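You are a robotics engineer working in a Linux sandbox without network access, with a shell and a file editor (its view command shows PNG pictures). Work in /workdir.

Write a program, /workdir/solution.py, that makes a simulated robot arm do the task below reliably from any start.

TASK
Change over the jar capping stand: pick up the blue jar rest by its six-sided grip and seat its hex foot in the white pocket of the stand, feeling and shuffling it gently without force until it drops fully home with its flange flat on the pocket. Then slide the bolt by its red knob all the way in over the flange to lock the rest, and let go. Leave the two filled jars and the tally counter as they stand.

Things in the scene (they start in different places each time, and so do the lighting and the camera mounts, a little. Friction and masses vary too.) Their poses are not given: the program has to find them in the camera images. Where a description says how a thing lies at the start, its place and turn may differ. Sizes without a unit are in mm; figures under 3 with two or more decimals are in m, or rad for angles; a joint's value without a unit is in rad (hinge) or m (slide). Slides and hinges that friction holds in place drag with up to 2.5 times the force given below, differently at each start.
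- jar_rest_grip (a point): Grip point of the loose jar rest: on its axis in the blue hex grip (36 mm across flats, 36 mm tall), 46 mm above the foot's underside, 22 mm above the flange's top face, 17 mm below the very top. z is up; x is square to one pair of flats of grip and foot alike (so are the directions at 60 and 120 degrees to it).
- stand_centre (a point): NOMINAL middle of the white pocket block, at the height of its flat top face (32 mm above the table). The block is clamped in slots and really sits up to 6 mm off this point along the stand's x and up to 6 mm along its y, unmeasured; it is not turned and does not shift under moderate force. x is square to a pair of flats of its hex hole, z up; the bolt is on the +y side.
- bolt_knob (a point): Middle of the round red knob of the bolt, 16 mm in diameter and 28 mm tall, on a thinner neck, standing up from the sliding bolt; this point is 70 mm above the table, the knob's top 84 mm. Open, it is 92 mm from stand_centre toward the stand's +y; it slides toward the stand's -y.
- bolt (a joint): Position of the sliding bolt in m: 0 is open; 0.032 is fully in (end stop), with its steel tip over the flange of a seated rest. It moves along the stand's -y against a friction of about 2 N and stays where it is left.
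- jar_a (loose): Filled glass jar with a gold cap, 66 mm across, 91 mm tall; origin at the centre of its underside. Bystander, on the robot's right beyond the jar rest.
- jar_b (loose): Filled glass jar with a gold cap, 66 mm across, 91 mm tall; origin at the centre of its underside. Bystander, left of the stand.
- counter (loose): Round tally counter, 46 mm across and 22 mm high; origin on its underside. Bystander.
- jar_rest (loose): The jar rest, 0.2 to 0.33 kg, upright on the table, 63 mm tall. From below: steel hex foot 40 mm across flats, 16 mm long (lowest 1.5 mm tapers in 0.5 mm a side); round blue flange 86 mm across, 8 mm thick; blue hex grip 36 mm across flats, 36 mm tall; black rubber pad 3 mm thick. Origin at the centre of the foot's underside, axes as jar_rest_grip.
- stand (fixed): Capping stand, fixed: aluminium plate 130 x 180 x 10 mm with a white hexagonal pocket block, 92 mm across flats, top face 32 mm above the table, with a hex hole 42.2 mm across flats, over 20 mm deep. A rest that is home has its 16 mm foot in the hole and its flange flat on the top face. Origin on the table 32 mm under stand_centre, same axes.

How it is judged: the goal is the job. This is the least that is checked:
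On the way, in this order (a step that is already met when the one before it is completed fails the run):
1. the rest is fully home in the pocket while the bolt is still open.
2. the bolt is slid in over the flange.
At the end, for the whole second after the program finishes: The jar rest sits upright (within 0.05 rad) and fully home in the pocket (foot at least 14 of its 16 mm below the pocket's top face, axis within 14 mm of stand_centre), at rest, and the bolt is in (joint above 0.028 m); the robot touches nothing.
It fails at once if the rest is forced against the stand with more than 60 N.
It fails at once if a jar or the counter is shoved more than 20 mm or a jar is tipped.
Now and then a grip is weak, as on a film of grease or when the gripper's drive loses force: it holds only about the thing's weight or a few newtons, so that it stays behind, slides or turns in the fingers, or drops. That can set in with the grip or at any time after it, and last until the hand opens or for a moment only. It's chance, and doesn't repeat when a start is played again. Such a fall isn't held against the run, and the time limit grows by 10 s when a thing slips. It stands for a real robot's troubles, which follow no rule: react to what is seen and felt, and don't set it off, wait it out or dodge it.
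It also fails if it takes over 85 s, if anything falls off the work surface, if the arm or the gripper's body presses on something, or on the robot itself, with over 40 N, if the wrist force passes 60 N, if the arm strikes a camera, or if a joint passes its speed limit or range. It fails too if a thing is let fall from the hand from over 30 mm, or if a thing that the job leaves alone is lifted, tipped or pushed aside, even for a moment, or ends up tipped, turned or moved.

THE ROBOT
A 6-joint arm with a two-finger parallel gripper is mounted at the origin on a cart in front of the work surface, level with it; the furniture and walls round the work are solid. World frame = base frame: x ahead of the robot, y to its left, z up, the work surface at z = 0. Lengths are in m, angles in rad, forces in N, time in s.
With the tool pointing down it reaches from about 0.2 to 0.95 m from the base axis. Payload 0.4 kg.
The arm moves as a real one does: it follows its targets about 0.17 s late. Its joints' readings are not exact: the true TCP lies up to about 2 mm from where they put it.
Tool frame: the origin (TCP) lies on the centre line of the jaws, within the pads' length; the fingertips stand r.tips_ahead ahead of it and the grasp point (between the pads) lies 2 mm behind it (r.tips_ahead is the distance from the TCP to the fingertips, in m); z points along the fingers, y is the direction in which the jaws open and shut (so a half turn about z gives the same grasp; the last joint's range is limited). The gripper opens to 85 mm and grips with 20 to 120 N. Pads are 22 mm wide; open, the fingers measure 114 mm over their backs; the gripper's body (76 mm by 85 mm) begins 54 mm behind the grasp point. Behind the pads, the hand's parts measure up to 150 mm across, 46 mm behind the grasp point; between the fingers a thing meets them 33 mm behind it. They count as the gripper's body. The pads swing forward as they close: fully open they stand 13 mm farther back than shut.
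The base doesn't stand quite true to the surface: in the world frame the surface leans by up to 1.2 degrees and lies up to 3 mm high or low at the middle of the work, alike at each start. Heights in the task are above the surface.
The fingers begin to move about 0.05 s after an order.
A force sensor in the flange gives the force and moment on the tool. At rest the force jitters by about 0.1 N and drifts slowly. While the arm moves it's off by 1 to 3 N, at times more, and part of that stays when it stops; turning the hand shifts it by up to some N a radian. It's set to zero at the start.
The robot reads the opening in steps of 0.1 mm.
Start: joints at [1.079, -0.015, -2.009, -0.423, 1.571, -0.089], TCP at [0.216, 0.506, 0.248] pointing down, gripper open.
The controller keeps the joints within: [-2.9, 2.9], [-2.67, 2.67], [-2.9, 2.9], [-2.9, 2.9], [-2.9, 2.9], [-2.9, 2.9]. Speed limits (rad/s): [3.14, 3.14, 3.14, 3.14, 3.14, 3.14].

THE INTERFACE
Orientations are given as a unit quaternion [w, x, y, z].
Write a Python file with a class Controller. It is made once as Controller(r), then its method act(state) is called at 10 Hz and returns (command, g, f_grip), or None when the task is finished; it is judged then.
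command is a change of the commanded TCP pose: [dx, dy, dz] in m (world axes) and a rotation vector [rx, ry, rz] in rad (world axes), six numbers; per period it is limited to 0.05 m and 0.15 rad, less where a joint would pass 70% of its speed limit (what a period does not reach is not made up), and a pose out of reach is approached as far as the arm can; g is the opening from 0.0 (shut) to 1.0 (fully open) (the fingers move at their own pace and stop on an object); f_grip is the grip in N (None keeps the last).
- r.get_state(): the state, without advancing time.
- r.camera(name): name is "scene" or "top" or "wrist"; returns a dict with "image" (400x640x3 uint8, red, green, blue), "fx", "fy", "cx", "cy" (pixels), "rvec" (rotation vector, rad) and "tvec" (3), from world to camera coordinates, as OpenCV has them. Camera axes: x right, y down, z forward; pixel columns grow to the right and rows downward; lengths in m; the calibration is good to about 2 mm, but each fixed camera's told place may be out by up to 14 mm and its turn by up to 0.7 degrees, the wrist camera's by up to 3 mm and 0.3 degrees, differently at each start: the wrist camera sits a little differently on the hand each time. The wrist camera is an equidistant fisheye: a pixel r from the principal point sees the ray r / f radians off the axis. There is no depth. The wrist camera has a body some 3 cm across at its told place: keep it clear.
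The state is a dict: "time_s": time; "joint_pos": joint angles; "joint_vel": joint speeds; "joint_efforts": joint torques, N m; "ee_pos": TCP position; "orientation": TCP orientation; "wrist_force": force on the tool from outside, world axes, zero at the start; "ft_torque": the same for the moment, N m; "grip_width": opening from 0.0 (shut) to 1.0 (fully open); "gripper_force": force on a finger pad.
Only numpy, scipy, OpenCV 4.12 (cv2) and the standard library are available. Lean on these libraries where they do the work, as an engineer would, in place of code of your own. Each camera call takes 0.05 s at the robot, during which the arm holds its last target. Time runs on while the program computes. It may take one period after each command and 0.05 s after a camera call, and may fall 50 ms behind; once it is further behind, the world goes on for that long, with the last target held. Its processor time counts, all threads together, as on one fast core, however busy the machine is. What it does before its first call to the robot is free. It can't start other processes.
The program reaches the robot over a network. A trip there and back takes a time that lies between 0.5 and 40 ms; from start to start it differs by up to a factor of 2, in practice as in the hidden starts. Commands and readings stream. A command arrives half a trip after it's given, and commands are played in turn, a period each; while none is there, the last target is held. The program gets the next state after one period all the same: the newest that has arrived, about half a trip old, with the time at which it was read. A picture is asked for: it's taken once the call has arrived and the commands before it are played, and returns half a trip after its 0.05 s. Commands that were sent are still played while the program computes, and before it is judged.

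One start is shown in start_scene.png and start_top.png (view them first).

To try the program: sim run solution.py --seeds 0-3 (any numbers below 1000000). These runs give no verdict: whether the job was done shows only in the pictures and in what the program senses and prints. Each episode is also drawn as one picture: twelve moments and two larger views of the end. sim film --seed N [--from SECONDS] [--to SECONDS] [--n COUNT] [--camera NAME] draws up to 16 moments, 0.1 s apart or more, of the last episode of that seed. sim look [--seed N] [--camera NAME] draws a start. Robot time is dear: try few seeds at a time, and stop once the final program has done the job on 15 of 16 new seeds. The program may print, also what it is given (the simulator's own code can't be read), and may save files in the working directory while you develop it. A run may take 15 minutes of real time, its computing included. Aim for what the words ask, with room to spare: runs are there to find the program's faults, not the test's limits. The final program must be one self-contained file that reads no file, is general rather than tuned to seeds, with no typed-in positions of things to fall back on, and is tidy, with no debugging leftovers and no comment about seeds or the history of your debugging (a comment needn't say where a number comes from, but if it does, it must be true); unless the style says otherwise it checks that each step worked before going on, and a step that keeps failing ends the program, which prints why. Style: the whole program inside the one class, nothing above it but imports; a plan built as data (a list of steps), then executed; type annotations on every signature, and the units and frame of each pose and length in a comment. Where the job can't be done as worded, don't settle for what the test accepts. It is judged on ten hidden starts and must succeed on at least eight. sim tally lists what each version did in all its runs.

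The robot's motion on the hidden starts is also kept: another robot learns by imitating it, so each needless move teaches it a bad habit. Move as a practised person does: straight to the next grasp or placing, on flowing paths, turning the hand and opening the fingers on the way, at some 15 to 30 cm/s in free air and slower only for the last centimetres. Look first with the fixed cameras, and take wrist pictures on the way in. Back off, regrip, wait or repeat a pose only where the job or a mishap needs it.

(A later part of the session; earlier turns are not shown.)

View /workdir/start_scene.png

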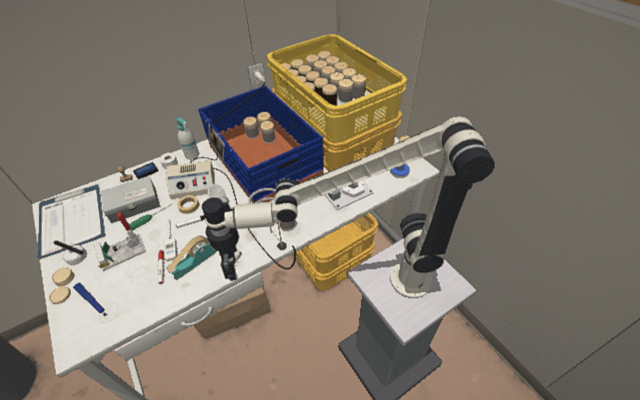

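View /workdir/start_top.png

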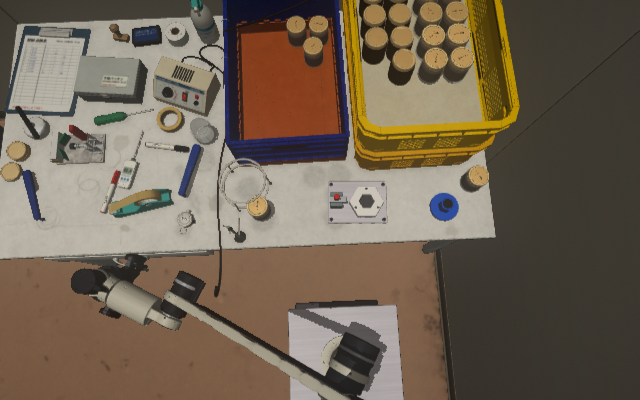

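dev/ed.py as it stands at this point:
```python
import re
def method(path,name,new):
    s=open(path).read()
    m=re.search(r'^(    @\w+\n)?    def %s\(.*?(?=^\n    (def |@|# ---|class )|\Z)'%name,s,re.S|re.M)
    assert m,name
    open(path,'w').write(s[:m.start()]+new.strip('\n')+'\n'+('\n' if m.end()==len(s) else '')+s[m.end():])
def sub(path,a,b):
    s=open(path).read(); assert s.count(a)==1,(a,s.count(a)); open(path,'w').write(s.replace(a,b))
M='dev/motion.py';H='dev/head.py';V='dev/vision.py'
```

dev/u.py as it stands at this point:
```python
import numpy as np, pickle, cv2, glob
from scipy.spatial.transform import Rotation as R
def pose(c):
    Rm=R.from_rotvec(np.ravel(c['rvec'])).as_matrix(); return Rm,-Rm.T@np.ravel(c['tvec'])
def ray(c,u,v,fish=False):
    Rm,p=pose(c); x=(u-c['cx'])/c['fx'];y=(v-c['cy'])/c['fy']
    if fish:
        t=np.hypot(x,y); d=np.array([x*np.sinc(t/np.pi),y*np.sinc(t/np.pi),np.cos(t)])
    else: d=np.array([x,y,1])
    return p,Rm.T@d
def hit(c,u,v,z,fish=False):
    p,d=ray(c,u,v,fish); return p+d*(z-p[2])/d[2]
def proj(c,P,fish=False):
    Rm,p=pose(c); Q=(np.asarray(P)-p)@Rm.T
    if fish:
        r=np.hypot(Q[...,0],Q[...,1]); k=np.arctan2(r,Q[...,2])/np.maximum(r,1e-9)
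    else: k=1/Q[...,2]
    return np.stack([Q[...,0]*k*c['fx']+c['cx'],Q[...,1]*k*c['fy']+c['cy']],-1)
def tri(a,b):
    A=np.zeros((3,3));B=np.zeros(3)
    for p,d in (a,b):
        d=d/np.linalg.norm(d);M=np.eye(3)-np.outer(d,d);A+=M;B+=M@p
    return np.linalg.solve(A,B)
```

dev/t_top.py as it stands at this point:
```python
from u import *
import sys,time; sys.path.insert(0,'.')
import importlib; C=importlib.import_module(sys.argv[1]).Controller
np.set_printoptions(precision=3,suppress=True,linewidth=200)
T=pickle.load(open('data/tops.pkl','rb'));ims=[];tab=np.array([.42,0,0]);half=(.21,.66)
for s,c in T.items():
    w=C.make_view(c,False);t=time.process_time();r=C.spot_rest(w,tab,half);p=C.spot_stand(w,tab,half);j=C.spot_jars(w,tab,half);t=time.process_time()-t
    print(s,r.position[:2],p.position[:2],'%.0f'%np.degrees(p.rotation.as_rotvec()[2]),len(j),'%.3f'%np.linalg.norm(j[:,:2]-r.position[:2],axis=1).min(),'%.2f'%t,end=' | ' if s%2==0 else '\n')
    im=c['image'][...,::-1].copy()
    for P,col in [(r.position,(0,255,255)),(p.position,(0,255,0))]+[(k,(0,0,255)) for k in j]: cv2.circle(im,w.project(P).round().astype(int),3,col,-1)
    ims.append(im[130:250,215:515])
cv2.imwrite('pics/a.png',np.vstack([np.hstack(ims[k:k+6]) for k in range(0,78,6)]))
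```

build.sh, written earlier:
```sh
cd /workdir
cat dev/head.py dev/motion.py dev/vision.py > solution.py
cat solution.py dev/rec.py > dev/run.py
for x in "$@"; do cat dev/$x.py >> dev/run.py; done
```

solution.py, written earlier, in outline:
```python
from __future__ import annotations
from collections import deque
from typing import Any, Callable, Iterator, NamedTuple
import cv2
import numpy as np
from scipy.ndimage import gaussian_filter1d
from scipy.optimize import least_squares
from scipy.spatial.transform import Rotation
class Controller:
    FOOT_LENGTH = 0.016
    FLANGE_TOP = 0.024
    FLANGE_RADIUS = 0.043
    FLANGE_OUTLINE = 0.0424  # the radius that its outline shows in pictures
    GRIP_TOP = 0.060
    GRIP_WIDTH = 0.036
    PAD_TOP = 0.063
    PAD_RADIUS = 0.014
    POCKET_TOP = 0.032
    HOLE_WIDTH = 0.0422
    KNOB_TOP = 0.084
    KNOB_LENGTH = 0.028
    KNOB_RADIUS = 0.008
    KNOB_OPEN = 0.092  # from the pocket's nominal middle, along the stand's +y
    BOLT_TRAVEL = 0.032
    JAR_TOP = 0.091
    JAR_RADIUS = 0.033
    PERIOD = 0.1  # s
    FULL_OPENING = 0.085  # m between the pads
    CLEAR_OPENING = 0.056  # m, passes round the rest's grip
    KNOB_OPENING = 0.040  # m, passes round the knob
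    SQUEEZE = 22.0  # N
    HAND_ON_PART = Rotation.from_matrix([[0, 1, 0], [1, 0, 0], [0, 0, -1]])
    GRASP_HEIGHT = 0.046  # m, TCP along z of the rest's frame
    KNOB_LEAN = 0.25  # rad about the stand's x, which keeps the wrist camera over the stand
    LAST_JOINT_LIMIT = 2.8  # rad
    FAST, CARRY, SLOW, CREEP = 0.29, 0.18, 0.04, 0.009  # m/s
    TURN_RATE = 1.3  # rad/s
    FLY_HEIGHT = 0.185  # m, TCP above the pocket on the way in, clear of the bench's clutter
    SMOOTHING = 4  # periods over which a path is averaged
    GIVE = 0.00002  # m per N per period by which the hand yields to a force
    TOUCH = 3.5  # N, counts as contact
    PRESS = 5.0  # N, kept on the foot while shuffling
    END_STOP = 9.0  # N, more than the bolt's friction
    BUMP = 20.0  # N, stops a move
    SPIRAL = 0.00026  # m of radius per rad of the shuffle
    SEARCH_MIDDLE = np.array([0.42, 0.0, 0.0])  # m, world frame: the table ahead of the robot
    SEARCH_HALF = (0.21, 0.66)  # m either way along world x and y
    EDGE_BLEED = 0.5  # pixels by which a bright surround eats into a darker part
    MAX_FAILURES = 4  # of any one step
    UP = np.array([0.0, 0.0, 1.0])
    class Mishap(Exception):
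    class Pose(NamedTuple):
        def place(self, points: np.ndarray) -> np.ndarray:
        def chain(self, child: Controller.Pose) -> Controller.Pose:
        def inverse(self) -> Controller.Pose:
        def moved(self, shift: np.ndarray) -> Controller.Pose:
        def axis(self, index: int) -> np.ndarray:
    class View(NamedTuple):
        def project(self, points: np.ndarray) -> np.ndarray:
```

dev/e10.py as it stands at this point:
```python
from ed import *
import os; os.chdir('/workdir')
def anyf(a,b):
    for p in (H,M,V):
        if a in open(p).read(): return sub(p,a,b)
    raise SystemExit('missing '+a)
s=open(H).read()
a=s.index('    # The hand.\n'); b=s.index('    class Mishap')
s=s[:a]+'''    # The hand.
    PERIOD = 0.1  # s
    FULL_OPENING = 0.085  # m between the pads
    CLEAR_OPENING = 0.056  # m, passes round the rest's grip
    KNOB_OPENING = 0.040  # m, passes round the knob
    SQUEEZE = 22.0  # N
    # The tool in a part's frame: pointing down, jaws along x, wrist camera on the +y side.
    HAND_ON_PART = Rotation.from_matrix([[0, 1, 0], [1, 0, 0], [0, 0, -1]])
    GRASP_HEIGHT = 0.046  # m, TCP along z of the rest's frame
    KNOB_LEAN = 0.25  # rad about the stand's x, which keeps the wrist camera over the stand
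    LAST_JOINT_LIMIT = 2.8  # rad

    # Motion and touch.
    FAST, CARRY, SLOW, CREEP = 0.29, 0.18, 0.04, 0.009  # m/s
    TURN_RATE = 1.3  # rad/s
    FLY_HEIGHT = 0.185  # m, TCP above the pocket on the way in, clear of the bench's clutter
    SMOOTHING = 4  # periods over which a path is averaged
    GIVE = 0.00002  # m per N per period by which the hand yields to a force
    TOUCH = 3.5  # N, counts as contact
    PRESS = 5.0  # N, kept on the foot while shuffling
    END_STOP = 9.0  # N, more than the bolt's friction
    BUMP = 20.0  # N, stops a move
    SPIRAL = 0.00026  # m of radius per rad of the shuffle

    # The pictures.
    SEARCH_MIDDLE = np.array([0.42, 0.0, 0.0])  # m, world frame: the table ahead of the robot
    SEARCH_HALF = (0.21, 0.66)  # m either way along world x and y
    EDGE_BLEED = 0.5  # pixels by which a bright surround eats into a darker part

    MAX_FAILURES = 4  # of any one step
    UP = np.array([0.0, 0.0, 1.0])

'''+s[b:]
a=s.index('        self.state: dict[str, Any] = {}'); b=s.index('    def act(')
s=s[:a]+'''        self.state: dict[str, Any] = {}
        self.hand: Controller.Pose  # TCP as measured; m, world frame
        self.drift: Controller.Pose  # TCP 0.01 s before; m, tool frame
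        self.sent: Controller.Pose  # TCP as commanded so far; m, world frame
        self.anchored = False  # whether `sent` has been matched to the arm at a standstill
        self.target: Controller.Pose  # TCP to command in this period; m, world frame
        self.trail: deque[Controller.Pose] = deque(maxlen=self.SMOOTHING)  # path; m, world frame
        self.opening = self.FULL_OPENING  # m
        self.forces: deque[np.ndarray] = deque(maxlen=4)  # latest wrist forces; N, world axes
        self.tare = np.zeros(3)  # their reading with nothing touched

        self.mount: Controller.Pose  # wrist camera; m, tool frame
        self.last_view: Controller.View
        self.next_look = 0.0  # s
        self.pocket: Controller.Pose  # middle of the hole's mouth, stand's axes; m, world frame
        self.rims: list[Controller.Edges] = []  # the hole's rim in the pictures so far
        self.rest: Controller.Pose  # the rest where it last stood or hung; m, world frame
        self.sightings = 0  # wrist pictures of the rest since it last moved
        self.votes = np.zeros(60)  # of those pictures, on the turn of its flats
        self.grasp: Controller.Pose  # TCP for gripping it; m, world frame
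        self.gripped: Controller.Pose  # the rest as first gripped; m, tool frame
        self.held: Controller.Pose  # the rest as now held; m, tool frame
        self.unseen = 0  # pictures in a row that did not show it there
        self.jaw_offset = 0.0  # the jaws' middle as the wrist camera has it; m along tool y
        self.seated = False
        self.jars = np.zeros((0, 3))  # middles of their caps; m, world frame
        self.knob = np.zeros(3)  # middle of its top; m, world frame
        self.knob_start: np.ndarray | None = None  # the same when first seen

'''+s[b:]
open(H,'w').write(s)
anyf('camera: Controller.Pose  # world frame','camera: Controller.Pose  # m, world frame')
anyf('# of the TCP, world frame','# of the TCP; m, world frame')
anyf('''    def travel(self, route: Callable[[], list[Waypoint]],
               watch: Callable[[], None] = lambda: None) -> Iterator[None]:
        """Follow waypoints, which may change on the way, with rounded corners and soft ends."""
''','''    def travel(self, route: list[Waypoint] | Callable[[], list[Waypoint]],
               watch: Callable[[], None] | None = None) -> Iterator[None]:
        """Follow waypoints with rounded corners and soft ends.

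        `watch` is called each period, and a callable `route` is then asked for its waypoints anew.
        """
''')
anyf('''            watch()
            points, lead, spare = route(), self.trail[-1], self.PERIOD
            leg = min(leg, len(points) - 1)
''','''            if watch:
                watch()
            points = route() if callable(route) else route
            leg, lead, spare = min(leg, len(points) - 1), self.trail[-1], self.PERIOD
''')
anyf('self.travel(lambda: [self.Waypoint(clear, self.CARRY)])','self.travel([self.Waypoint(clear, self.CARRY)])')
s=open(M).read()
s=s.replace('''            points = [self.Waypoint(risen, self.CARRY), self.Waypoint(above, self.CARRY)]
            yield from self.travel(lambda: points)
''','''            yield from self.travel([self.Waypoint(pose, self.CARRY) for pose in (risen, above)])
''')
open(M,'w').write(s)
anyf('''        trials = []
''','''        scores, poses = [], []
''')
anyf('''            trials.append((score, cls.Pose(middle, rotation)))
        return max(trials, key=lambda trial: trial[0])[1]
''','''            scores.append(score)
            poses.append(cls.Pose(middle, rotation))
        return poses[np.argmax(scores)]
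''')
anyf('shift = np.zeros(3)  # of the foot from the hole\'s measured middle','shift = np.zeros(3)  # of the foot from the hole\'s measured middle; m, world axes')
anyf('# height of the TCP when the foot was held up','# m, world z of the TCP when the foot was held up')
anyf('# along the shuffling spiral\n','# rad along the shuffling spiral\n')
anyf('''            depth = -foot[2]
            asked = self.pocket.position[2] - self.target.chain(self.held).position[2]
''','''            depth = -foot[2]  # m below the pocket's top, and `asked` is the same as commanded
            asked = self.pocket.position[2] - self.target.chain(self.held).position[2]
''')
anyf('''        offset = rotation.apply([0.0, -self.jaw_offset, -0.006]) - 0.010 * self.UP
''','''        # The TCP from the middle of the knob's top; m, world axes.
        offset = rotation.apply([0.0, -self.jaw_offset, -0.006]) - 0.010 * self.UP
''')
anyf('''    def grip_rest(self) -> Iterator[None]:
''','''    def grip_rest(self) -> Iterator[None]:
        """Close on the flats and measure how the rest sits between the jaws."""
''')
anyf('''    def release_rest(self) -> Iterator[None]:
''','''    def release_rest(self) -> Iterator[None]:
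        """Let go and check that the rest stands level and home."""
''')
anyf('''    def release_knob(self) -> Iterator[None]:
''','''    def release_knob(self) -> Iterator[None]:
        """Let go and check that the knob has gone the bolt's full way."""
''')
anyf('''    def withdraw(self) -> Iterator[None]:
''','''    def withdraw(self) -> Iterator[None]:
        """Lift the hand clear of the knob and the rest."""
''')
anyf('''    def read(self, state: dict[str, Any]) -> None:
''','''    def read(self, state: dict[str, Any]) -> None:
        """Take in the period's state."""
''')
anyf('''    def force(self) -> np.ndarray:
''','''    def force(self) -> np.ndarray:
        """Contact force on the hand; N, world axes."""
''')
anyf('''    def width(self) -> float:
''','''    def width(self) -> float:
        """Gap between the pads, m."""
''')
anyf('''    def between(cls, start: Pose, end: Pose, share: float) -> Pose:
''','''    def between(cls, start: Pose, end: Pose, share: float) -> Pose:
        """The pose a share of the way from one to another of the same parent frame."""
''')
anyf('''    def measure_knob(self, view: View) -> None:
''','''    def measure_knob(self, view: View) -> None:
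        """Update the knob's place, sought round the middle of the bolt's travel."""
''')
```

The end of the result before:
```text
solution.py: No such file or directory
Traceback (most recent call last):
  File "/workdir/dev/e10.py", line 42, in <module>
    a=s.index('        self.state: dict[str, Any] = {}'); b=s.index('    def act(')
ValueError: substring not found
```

```bash
cd /workdir && grep -n "def __init__\|def act\|self.state: dict" dev/head.py dev/motion.py dev/vision.py
python3 - <<'E'
s=open('dev/e10.py').read()
s=s.replace("""'''+s[b:]
a=s.index('        self.state: dict""","""'''+s[b:]
open(H,'w').write(s); s=open(M).read()
a=s.index('        self.state: dict""").replace("""'''+s[b:]
open(H,'w').write(s)
anyf('camera""","""'''+s[b:]
open(M,'w').write(s)
anyf('camera""")
open('dev/e10.py','w').write(s)
E
cat > dev/lint.py <<'E'
import ast,re
s=open('/workdir/solution.py').read(); t=ast.parse(s)
print([type(n).__name__ for n in t.body])
for n in ast.walk(t):
    if isinstance(n,ast.Lambda): print('lambda',n.lineno)
    if isinstance(n,ast.FunctionDef):
        if n.returns is None or any(a.annotation is None and a.arg not in('self','cls') for a in n.args.args): print('unannot',n.name)
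        if len(re.findall(r'\b%s\b'%n.name,s))<2: print('unused',n.name)
for m in set(re.findall(r'\b[A-Z][A-Z_]{2,}\b',s)):
    if len(re.findall(r'\b%s\b'%m,s))<2: print('once',m)
for i,l in enumerate(s.split('\n'),1):
    if len(l)>100: print(i,len(l),l)
print(re.findall(r'(?i).*(seed|debug|todo).*',s))
E
(cd dev && python3 e10.py) && sh dev/build.sh && python3 dev/lint.py
```

```text
dev/motion.py:1:    def __init__(self, r: Any) -> None:
dev/motion.py:18:        self.state: dict[str, Any] = {}
dev/motion.py:47:    def act(self, state: dict[str, Any]) -> tuple[np.ndarray, float, float] | None:
['ImportFrom', 'ImportFrom', 'ImportFrom', 'Import', 'Import', 'ImportFrom', 'ImportFrom', 'ImportFrom', 'ClassDef']
unused __init__
unused act
once INTER_LINEAR
once TM_CCORR
356 102         """Feel the foot down into the hole, shuffling it where it catches, until the flange lands."""
505 105         """Let go and measure the rest anew: from here if the jaws still straddle it, else from above."""
670 101         """Level offset (m) along the shuffling spiral; wider along y, where the arm is springier."""
689 102         """Poses of the rest on its way: just lifted, then high enough and turned as the pocket is."""
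694 101         # The turn ends early, so that the hole is measured with the hand turned as it will be there.
718 102         camera_limit = max(middle[0], self.pocket.position[0]) + 0.035  # world x, short of the crates
977 101         """Rough pose of the pocket: a dark hole in an even white ring, with a red knob beside it."""
1022 102             flange = cls.cylinder(view, pose, cls.FLANGE_OUTLINE, cls.FOOT_LENGTH, cls.FLANGE_TOP, 72)
[]
```

```bash
cd /workdir && cat > dev/e11.py <<'E'
from ed import *
import os; os.chdir('/workdir')
def anyf(a,b):
    for p in (H,M,V):
        if a in open(p).read(): return sub(p,a,b)
    raise SystemExit('missing '+a)
anyf('Feel the foot down into the hole, shuffling it where it catches, until the flange lands.','Feel the foot down into the hole, shuffling where it catches, until the flange lands.')
anyf('Let go and measure the rest anew: from here if the jaws still straddle it, else from above.','Let go and measure the rest anew: from here if the jaws straddle it, else from above.')
anyf('Level offset (m) along the shuffling spiral; wider along y, where the arm is springier.','World offset (m) along the shuffling spiral; wider along y, where the arm gives more.')
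anyf('Poses of the rest on its way: just lifted, then high enough and turned as the pocket is.','World poses of the rest on its way: just lifted, then at height and turned to fit.')
anyf('# The turn ends early, so that the hole is measured with the hand turned as it will be there.','# The turn ends early, so that the hole is measured with the hand as it will be there.')
anyf('''        camera_limit = max(middle[0], self.pocket.position[0]) + 0.035  # world x, short of the crates
''','''        # The wrist camera stays short of the crates; m, world x.
        camera_limit = max(middle[0], self.pocket.position[0]) + 0.035
''')
anyf('Rough pose of the pocket: a dark hole in an even white ring, with a red knob beside it.','Rough pose of the pocket: a dark hole in an even white ring, beside a red knob.')
anyf('''            flange = cls.cylinder(view, pose, cls.FLANGE_OUTLINE, cls.FOOT_LENGTH, cls.FLANGE_TOP, 72)
''','''            flange = cls.cylinder(view, pose, cls.FLANGE_OUTLINE,
                                  cls.FOOT_LENGTH, cls.FLANGE_TOP, 72)
''')
E
(cd dev && python3 e11.py) && sh dev/build.sh && python3 dev/lint.py
cat > dev/t_blank.py <<'E'
from u import *
import sys,warnings; sys.path.insert(0,'.')
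from solution import Controller as C
log,pics=pickle.load(open('data/run_185223.pkl','rb'))
shot=dict([p for p in pics if p[0]=='wrist'][3][3]); l=log[40]
PP=lambda x: C.Pose(x[:3],R.from_rotvec(x[3:]))
for img in (np.zeros((400,640,3),np.uint8),np.full((400,640,3),255,np.uint8),np.random.randint(0,255,(400,640,3)).astype(np.uint8)):
    shot['image']=img; v=C.make_view(shot,True); pk=PP(l['pocket']); rs=PP(l['rest'])
    print(C.trace_hole(v,pk,0.035) is None, C.fit_knob(v,pk.position+[0,.08,.05]), C.fit_rest(v,rs), C.spot_rest(v,rs.position,(.09,.09)), C.spot_stand(v,C.SEARCH_MIDDLE,C.SEARCH_HALF) is None)
    try: print(C.spot_jars(v,C.SEARCH_MIDDLE,C.SEARCH_HALF).shape)
    except Exception as e: print('ERR',e)
print(R.identity().apply(np.zeros((0,3))).shape)
E
python3 dev/t_blank.py; python3 dev/t_top.py solution | tail -3
```

```text
['ImportFrom', 'ImportFrom', 'ImportFrom', 'Import', 'Import', 'ImportFrom', 'ImportFrom', 'ImportFrom', 'ClassDef']
unused __init__
unused act
once TM_CCORR
once INTER_LINEAR
[]
True None None None True
(0, 3)
True None None None True
(0, 3)
True None None None True
(0, 3)
(0, 3)
74 [ 0.438 -0.183] [0.411 0.045] 7 3 0.203 0.12 | 75 [ 0.426 -0.216] [0.45  0.012] 12 3 0.201 0.11
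76 [ 0.432 -0.162] [0.456 0.057] 6 2 0.215 0.13 | 77 [ 0.477 -0.315] [0.426 0.042] -8 3 0.113 0.11
78 [ 0.408 -0.159] [0.444 0.114] 15 5 0.246 0.11 | 79 [ 0.432 -0.183] [0.444 0.063] -22 2 0.223 0.11
numpy/_core/fromnumeric.py:3860: RuntimeWarning: Mean of empty slice.
  return _methods._mean(a, axis=axis, dtype=dtype,
numpy/_core/_methods.py:144: RuntimeWarning: invalid value encountered in divide
  ret = ret.dtype.type(ret / rcount)
```

```bash
cd /workdir && sim run solution.py --seeds 100-103
```

```text
seed 100: ran (16.62 s)
  peaks (forces smoothed over 0.04 s; joint_speed as a share of its limit): {'wrist_N': 21.53, 'joint_speed': 0.25}
  printed:
    15.3 s: the rest is seated and the bolt is in.
seed 101: ran (15.72 s)
  peaks (forces smoothed over 0.04 s; joint_speed as a share of its limit): {'wrist_N': 14.61, 'joint_speed': 0.3}
  printed:
    5.3 s, carry: the rest has slipped 11 mm in the jaws
    14.4 s: the rest is seated and the bolt is in.
seed 102: ran (14.87 s)
  peaks (forces smoothed over 0.04 s; joint_speed as a share of its limit): {'wrist_N': 19.77, 'joint_speed': 0.26}
  printed:
    13.6 s: the rest is seated and the bolt is in.
seed 103: ran (15.47 s)
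  peaks (forces smoothed over 0.04 s; joint_speed as a share of its limit): {'wrist_N': 18.65, 'joint_speed': 0.34}
  printed:
    14.2 s: the rest is seated and the bolt is in.
seed 100 drawn, picture: /workdir/pics/film_27_100.png
seed 101 drawn, picture: /workdir/pics/film_27_101.png
seed 102 drawn, picture: /workdir/pics/film_27_102.png
seed 103 drawn, picture: /workdir/pics/film_27_103.png
4 run
```

```bash
cd /workdir && cat > dev/ends.py <<'E'
import sys,glob,cv2,numpy as np,os
t=[]
for s in sys.argv[1:]:
    f=max(glob.glob(f'pics/film_*_{s}.png'),key=os.path.getmtime); im=cv2.imread(f)
    c=cv2.resize(im[850:1020,210:380],None,fx=2.2,fy=2.2,interpolation=cv2.INTER_CUBIC)
    d=cv2.resize(im[800:1000,750:1130],(374,197)); c=np.vstack([c,d])
    cv2.putText(c,s,(5,22),0,.8,(0,255,0),2); t.append(c)
while len(t)%4: t.append(t[0]*0)
cv2.imwrite('pics/ends.png',np.vstack([np.hstack(t[i:i+4]) for i in range(0,len(t),4)]))
E
python3 dev/ends.py 100 101 102 103
```

View /workdir/pics/ends.png

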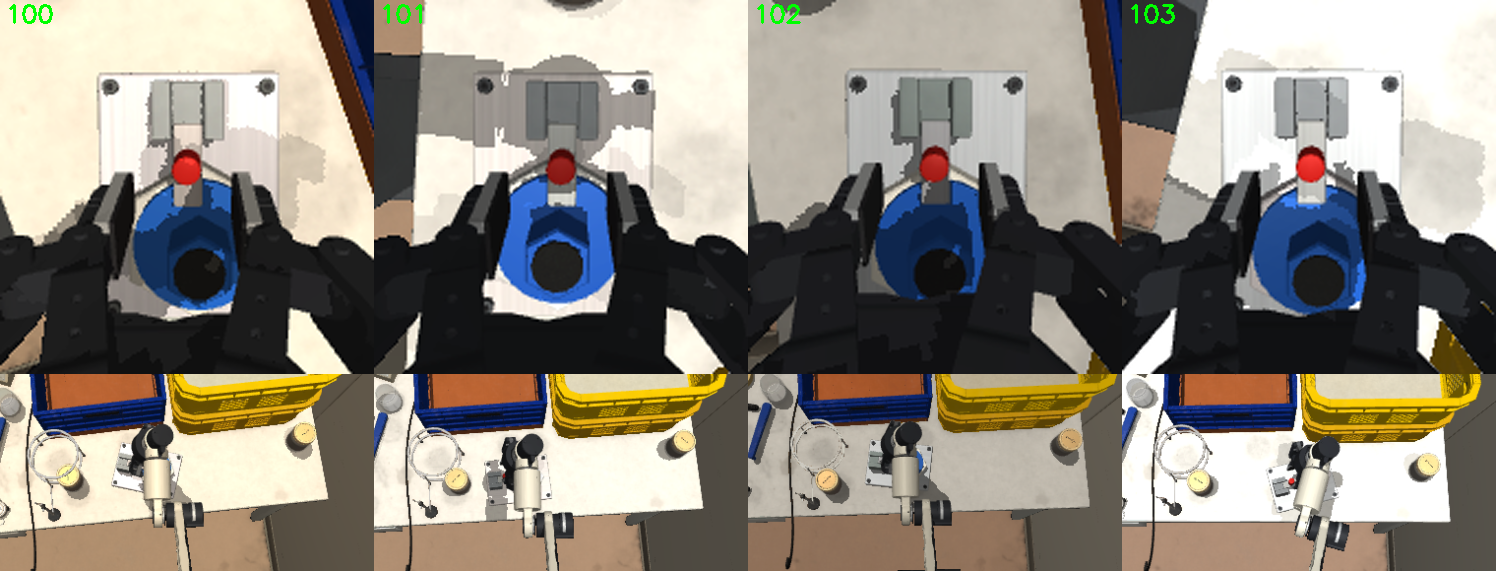

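```bash
cd /workdir && sim run solution.py --seeds 104-107 | grep -v drawn; python3 dev/ends.py 104 105 106 107
```

View /workdir/pics/ends.png

```text
seed 104: ran (15.64 s)
  peaks (forces smoothed over 0.04 s; joint_speed as a share of its limit): {'wrist_N': 15.79, 'joint_speed': 0.25}
  printed:
    14.3 s: the rest is seated and the bolt is in.
seed 105: ran (15.22 s)
  peaks (forces smoothed over 0.04 s; joint_speed as a share of its limit): {'wrist_N': 17.98, 'joint_speed': 0.27}
  printed:
    13.9 s: the rest is seated and the bolt is in.
seed 106: ran (14.97 s)
  peaks (forces smoothed over 0.04 s; joint_speed as a share of its limit): {'wrist_N': 15.87, 'joint_speed': 0.3}
  printed:
    13.7 s: the rest is seated and the bolt is in.
seed 107: ran (14.58 s)
  peaks (forces smoothed over 0.04 s; joint_speed as a share of its limit): {'wrist_N': 15.74, 'joint_speed': 0.34}
  printed:
    13.3 s: the rest is seated and the bolt is in.
4 run
```

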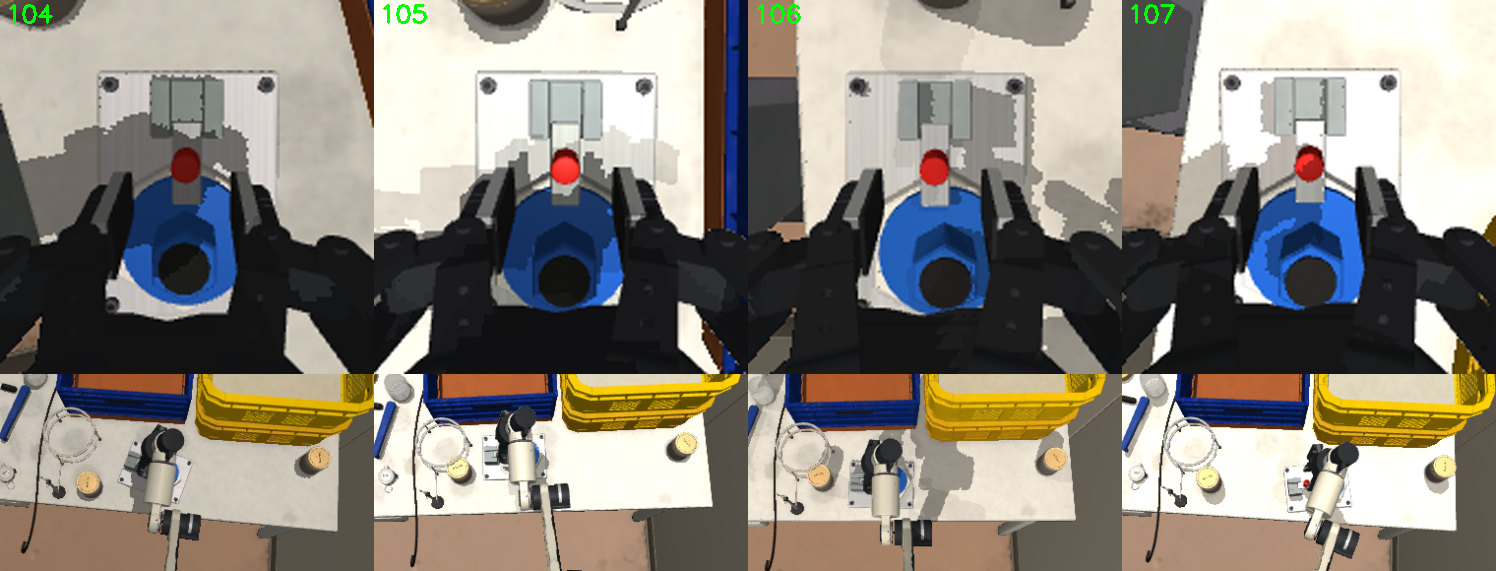

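```bash
cd /workdir && sim run solution.py --seeds 108-111 | grep -v drawn; python3 dev/ends.py 108 109 110 111
```

View /workdir/pics/ends.png

```text
seed 108: ran (15.73 s)
  peaks (forces smoothed over 0.04 s; joint_speed as a share of its limit): {'wrist_N': 18.69, 'joint_speed': 0.29}
  printed:
    14.4 s: the rest is seated and the bolt is in.
seed 109: ran (15.27 s)
  peaks (forces smoothed over 0.04 s; joint_speed as a share of its limit): {'wrist_N': 19.45, 'joint_speed': 0.42}
  printed:
    14.0 s: the rest is seated and the bolt is in.
seed 110: ran (14.82 s)
  peaks (forces smoothed over 0.04 s; joint_speed as a share of its limit): {'wrist_N': 17.28, 'joint_speed': 0.29}
  printed:
    13.5 s: the rest is seated and the bolt is in.
seed 111: ran (16.57 s)
  peaks (forces smoothed over 0.04 s; joint_speed as a share of its limit): {'wrist_N': 17.28, 'joint_speed': 0.31}
  printed:
    15.3 s: the rest is seated and the bolt is in.
4 run
```

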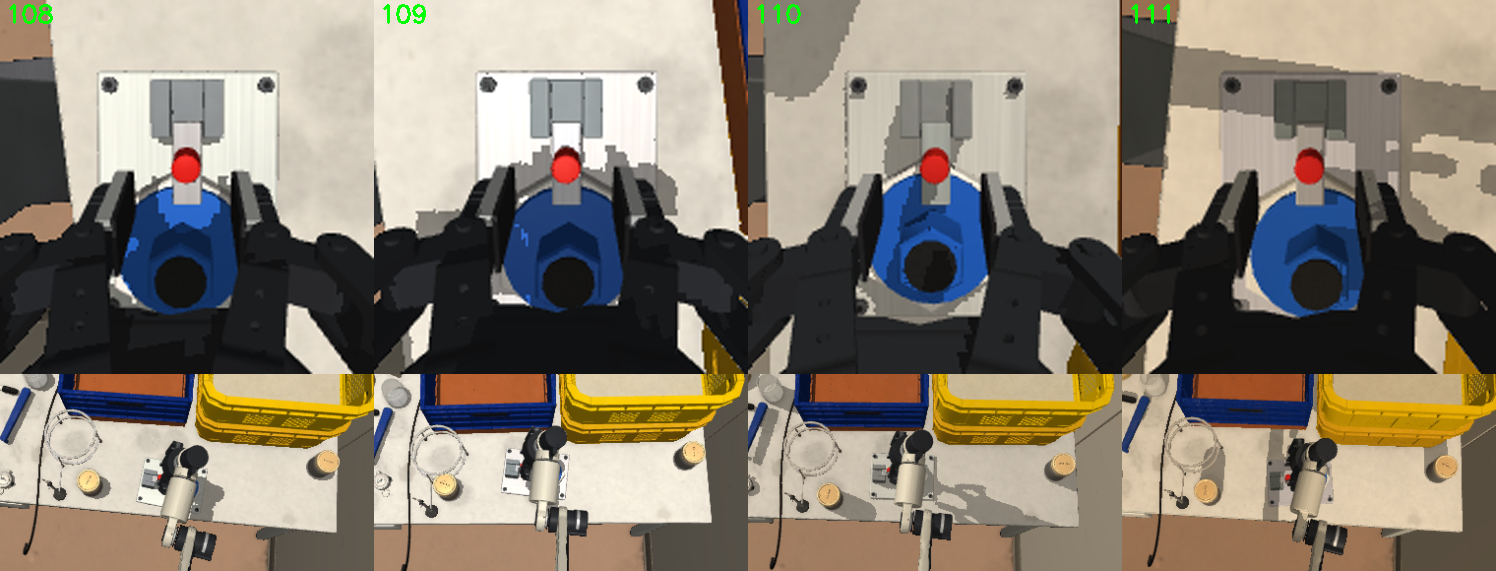

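```bash
cd /workdir && sim run solution.py --seeds 112-115 | grep -v drawn; python3 dev/ends.py 112 113 114 115; sim tally | tail -7
```

View /workdir/pics/ends.png

```text
seed 112: ran (15.24 s)
  peaks (forces smoothed over 0.04 s; joint_speed as a share of its limit): {'wrist_N': 20.56, 'joint_speed': 0.25}
  printed:
    13.9 s: the rest is seated and the bolt is in.
seed 113: ran (15.54 s)
  peaks (forces smoothed over 0.04 s; joint_speed as a share of its limit): {'wrist_N': 23.61, 'joint_speed': 0.3}
  printed:
    14.2 s: the rest is seated and the bolt is in.
seed 114: ran (14.78 s)
  peaks (forces smoothed over 0.04 s; joint_speed as a share of its limit): {'wrist_N': 17.98, 'joint_speed': 0.33}
  printed:
    13.5 s: the rest is seated and the bolt is in.
seed 115: ran (16.88 s)
  peaks (forces smoothed over 0.04 s; joint_speed as a share of its limit): {'wrist_N': 14.91, 'joint_speed': 0.33}
  printed:
    15.6 s: the rest is seated and the bolt is in.
4 run
version 10, dev/run.py: 1 runs, on seeds 32; peak wrist force 22 N, highest fall 18 mm, largest shift of a thing to be left alone 0 mm
version 11, dev/run.py: 4 runs, on seeds 11,34,56,77; peak wrist force 20 N, highest fall 0 mm, largest shift of a thing to be left alone 0 mm
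version 12, dev/run.py: 1 runs, on seeds 56; peak wrist force 17 N, highest fall 0 mm, largest shift of a thing to be left alone 0 mm
version 13, dev/run.py: 1 runs, on seeds 41; peak wrist force 12 N, highest fall 7 mm, largest shift of a thing to be left alone 0 mm
version 14, dev/run.py: 1 runs, on seeds 42; peak wrist force 14 N, highest fall 4 mm, largest shift of a thing to be left alone 0 mm
version 15, dev/run.py: 1 runs, on seeds 43; peak wrist force 16 N, highest fall 14 mm, largest shift of a thing to be left alone 0 mm
version 16, solution.py as it stands: 16 runs, on seeds 100-115; peak wrist force 24 N, highest fall 0 mm, largest shift of a thing to be left alone 0 mm
```

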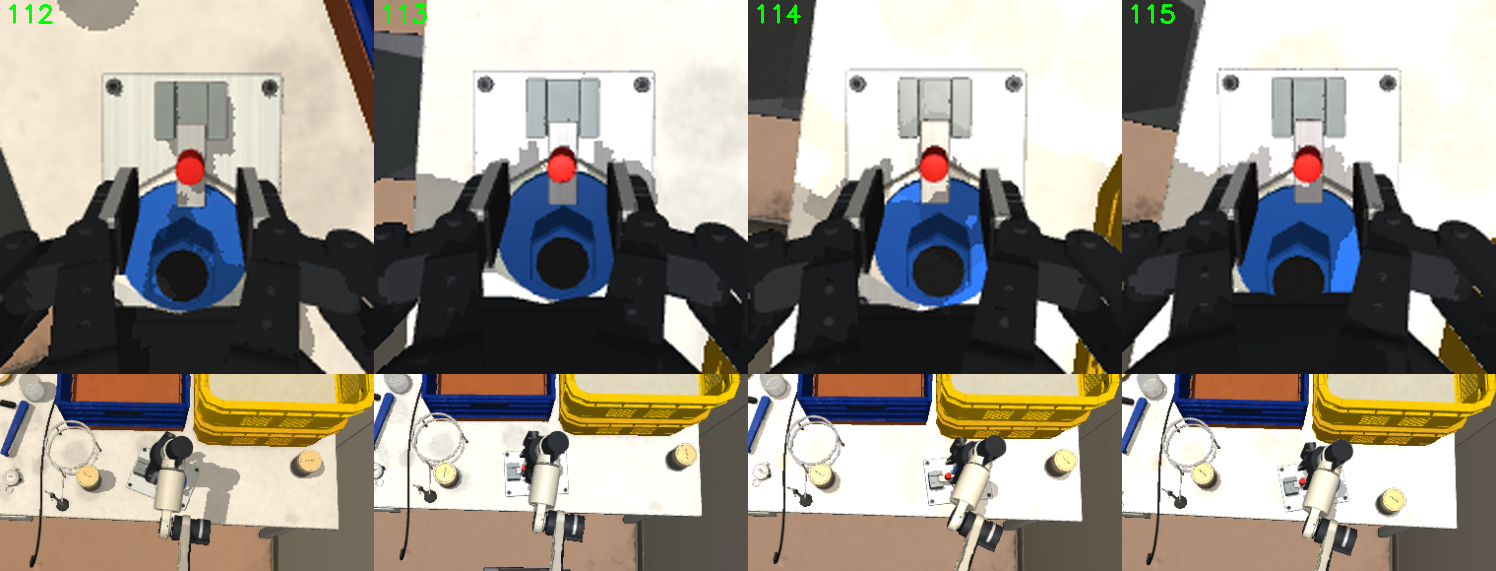

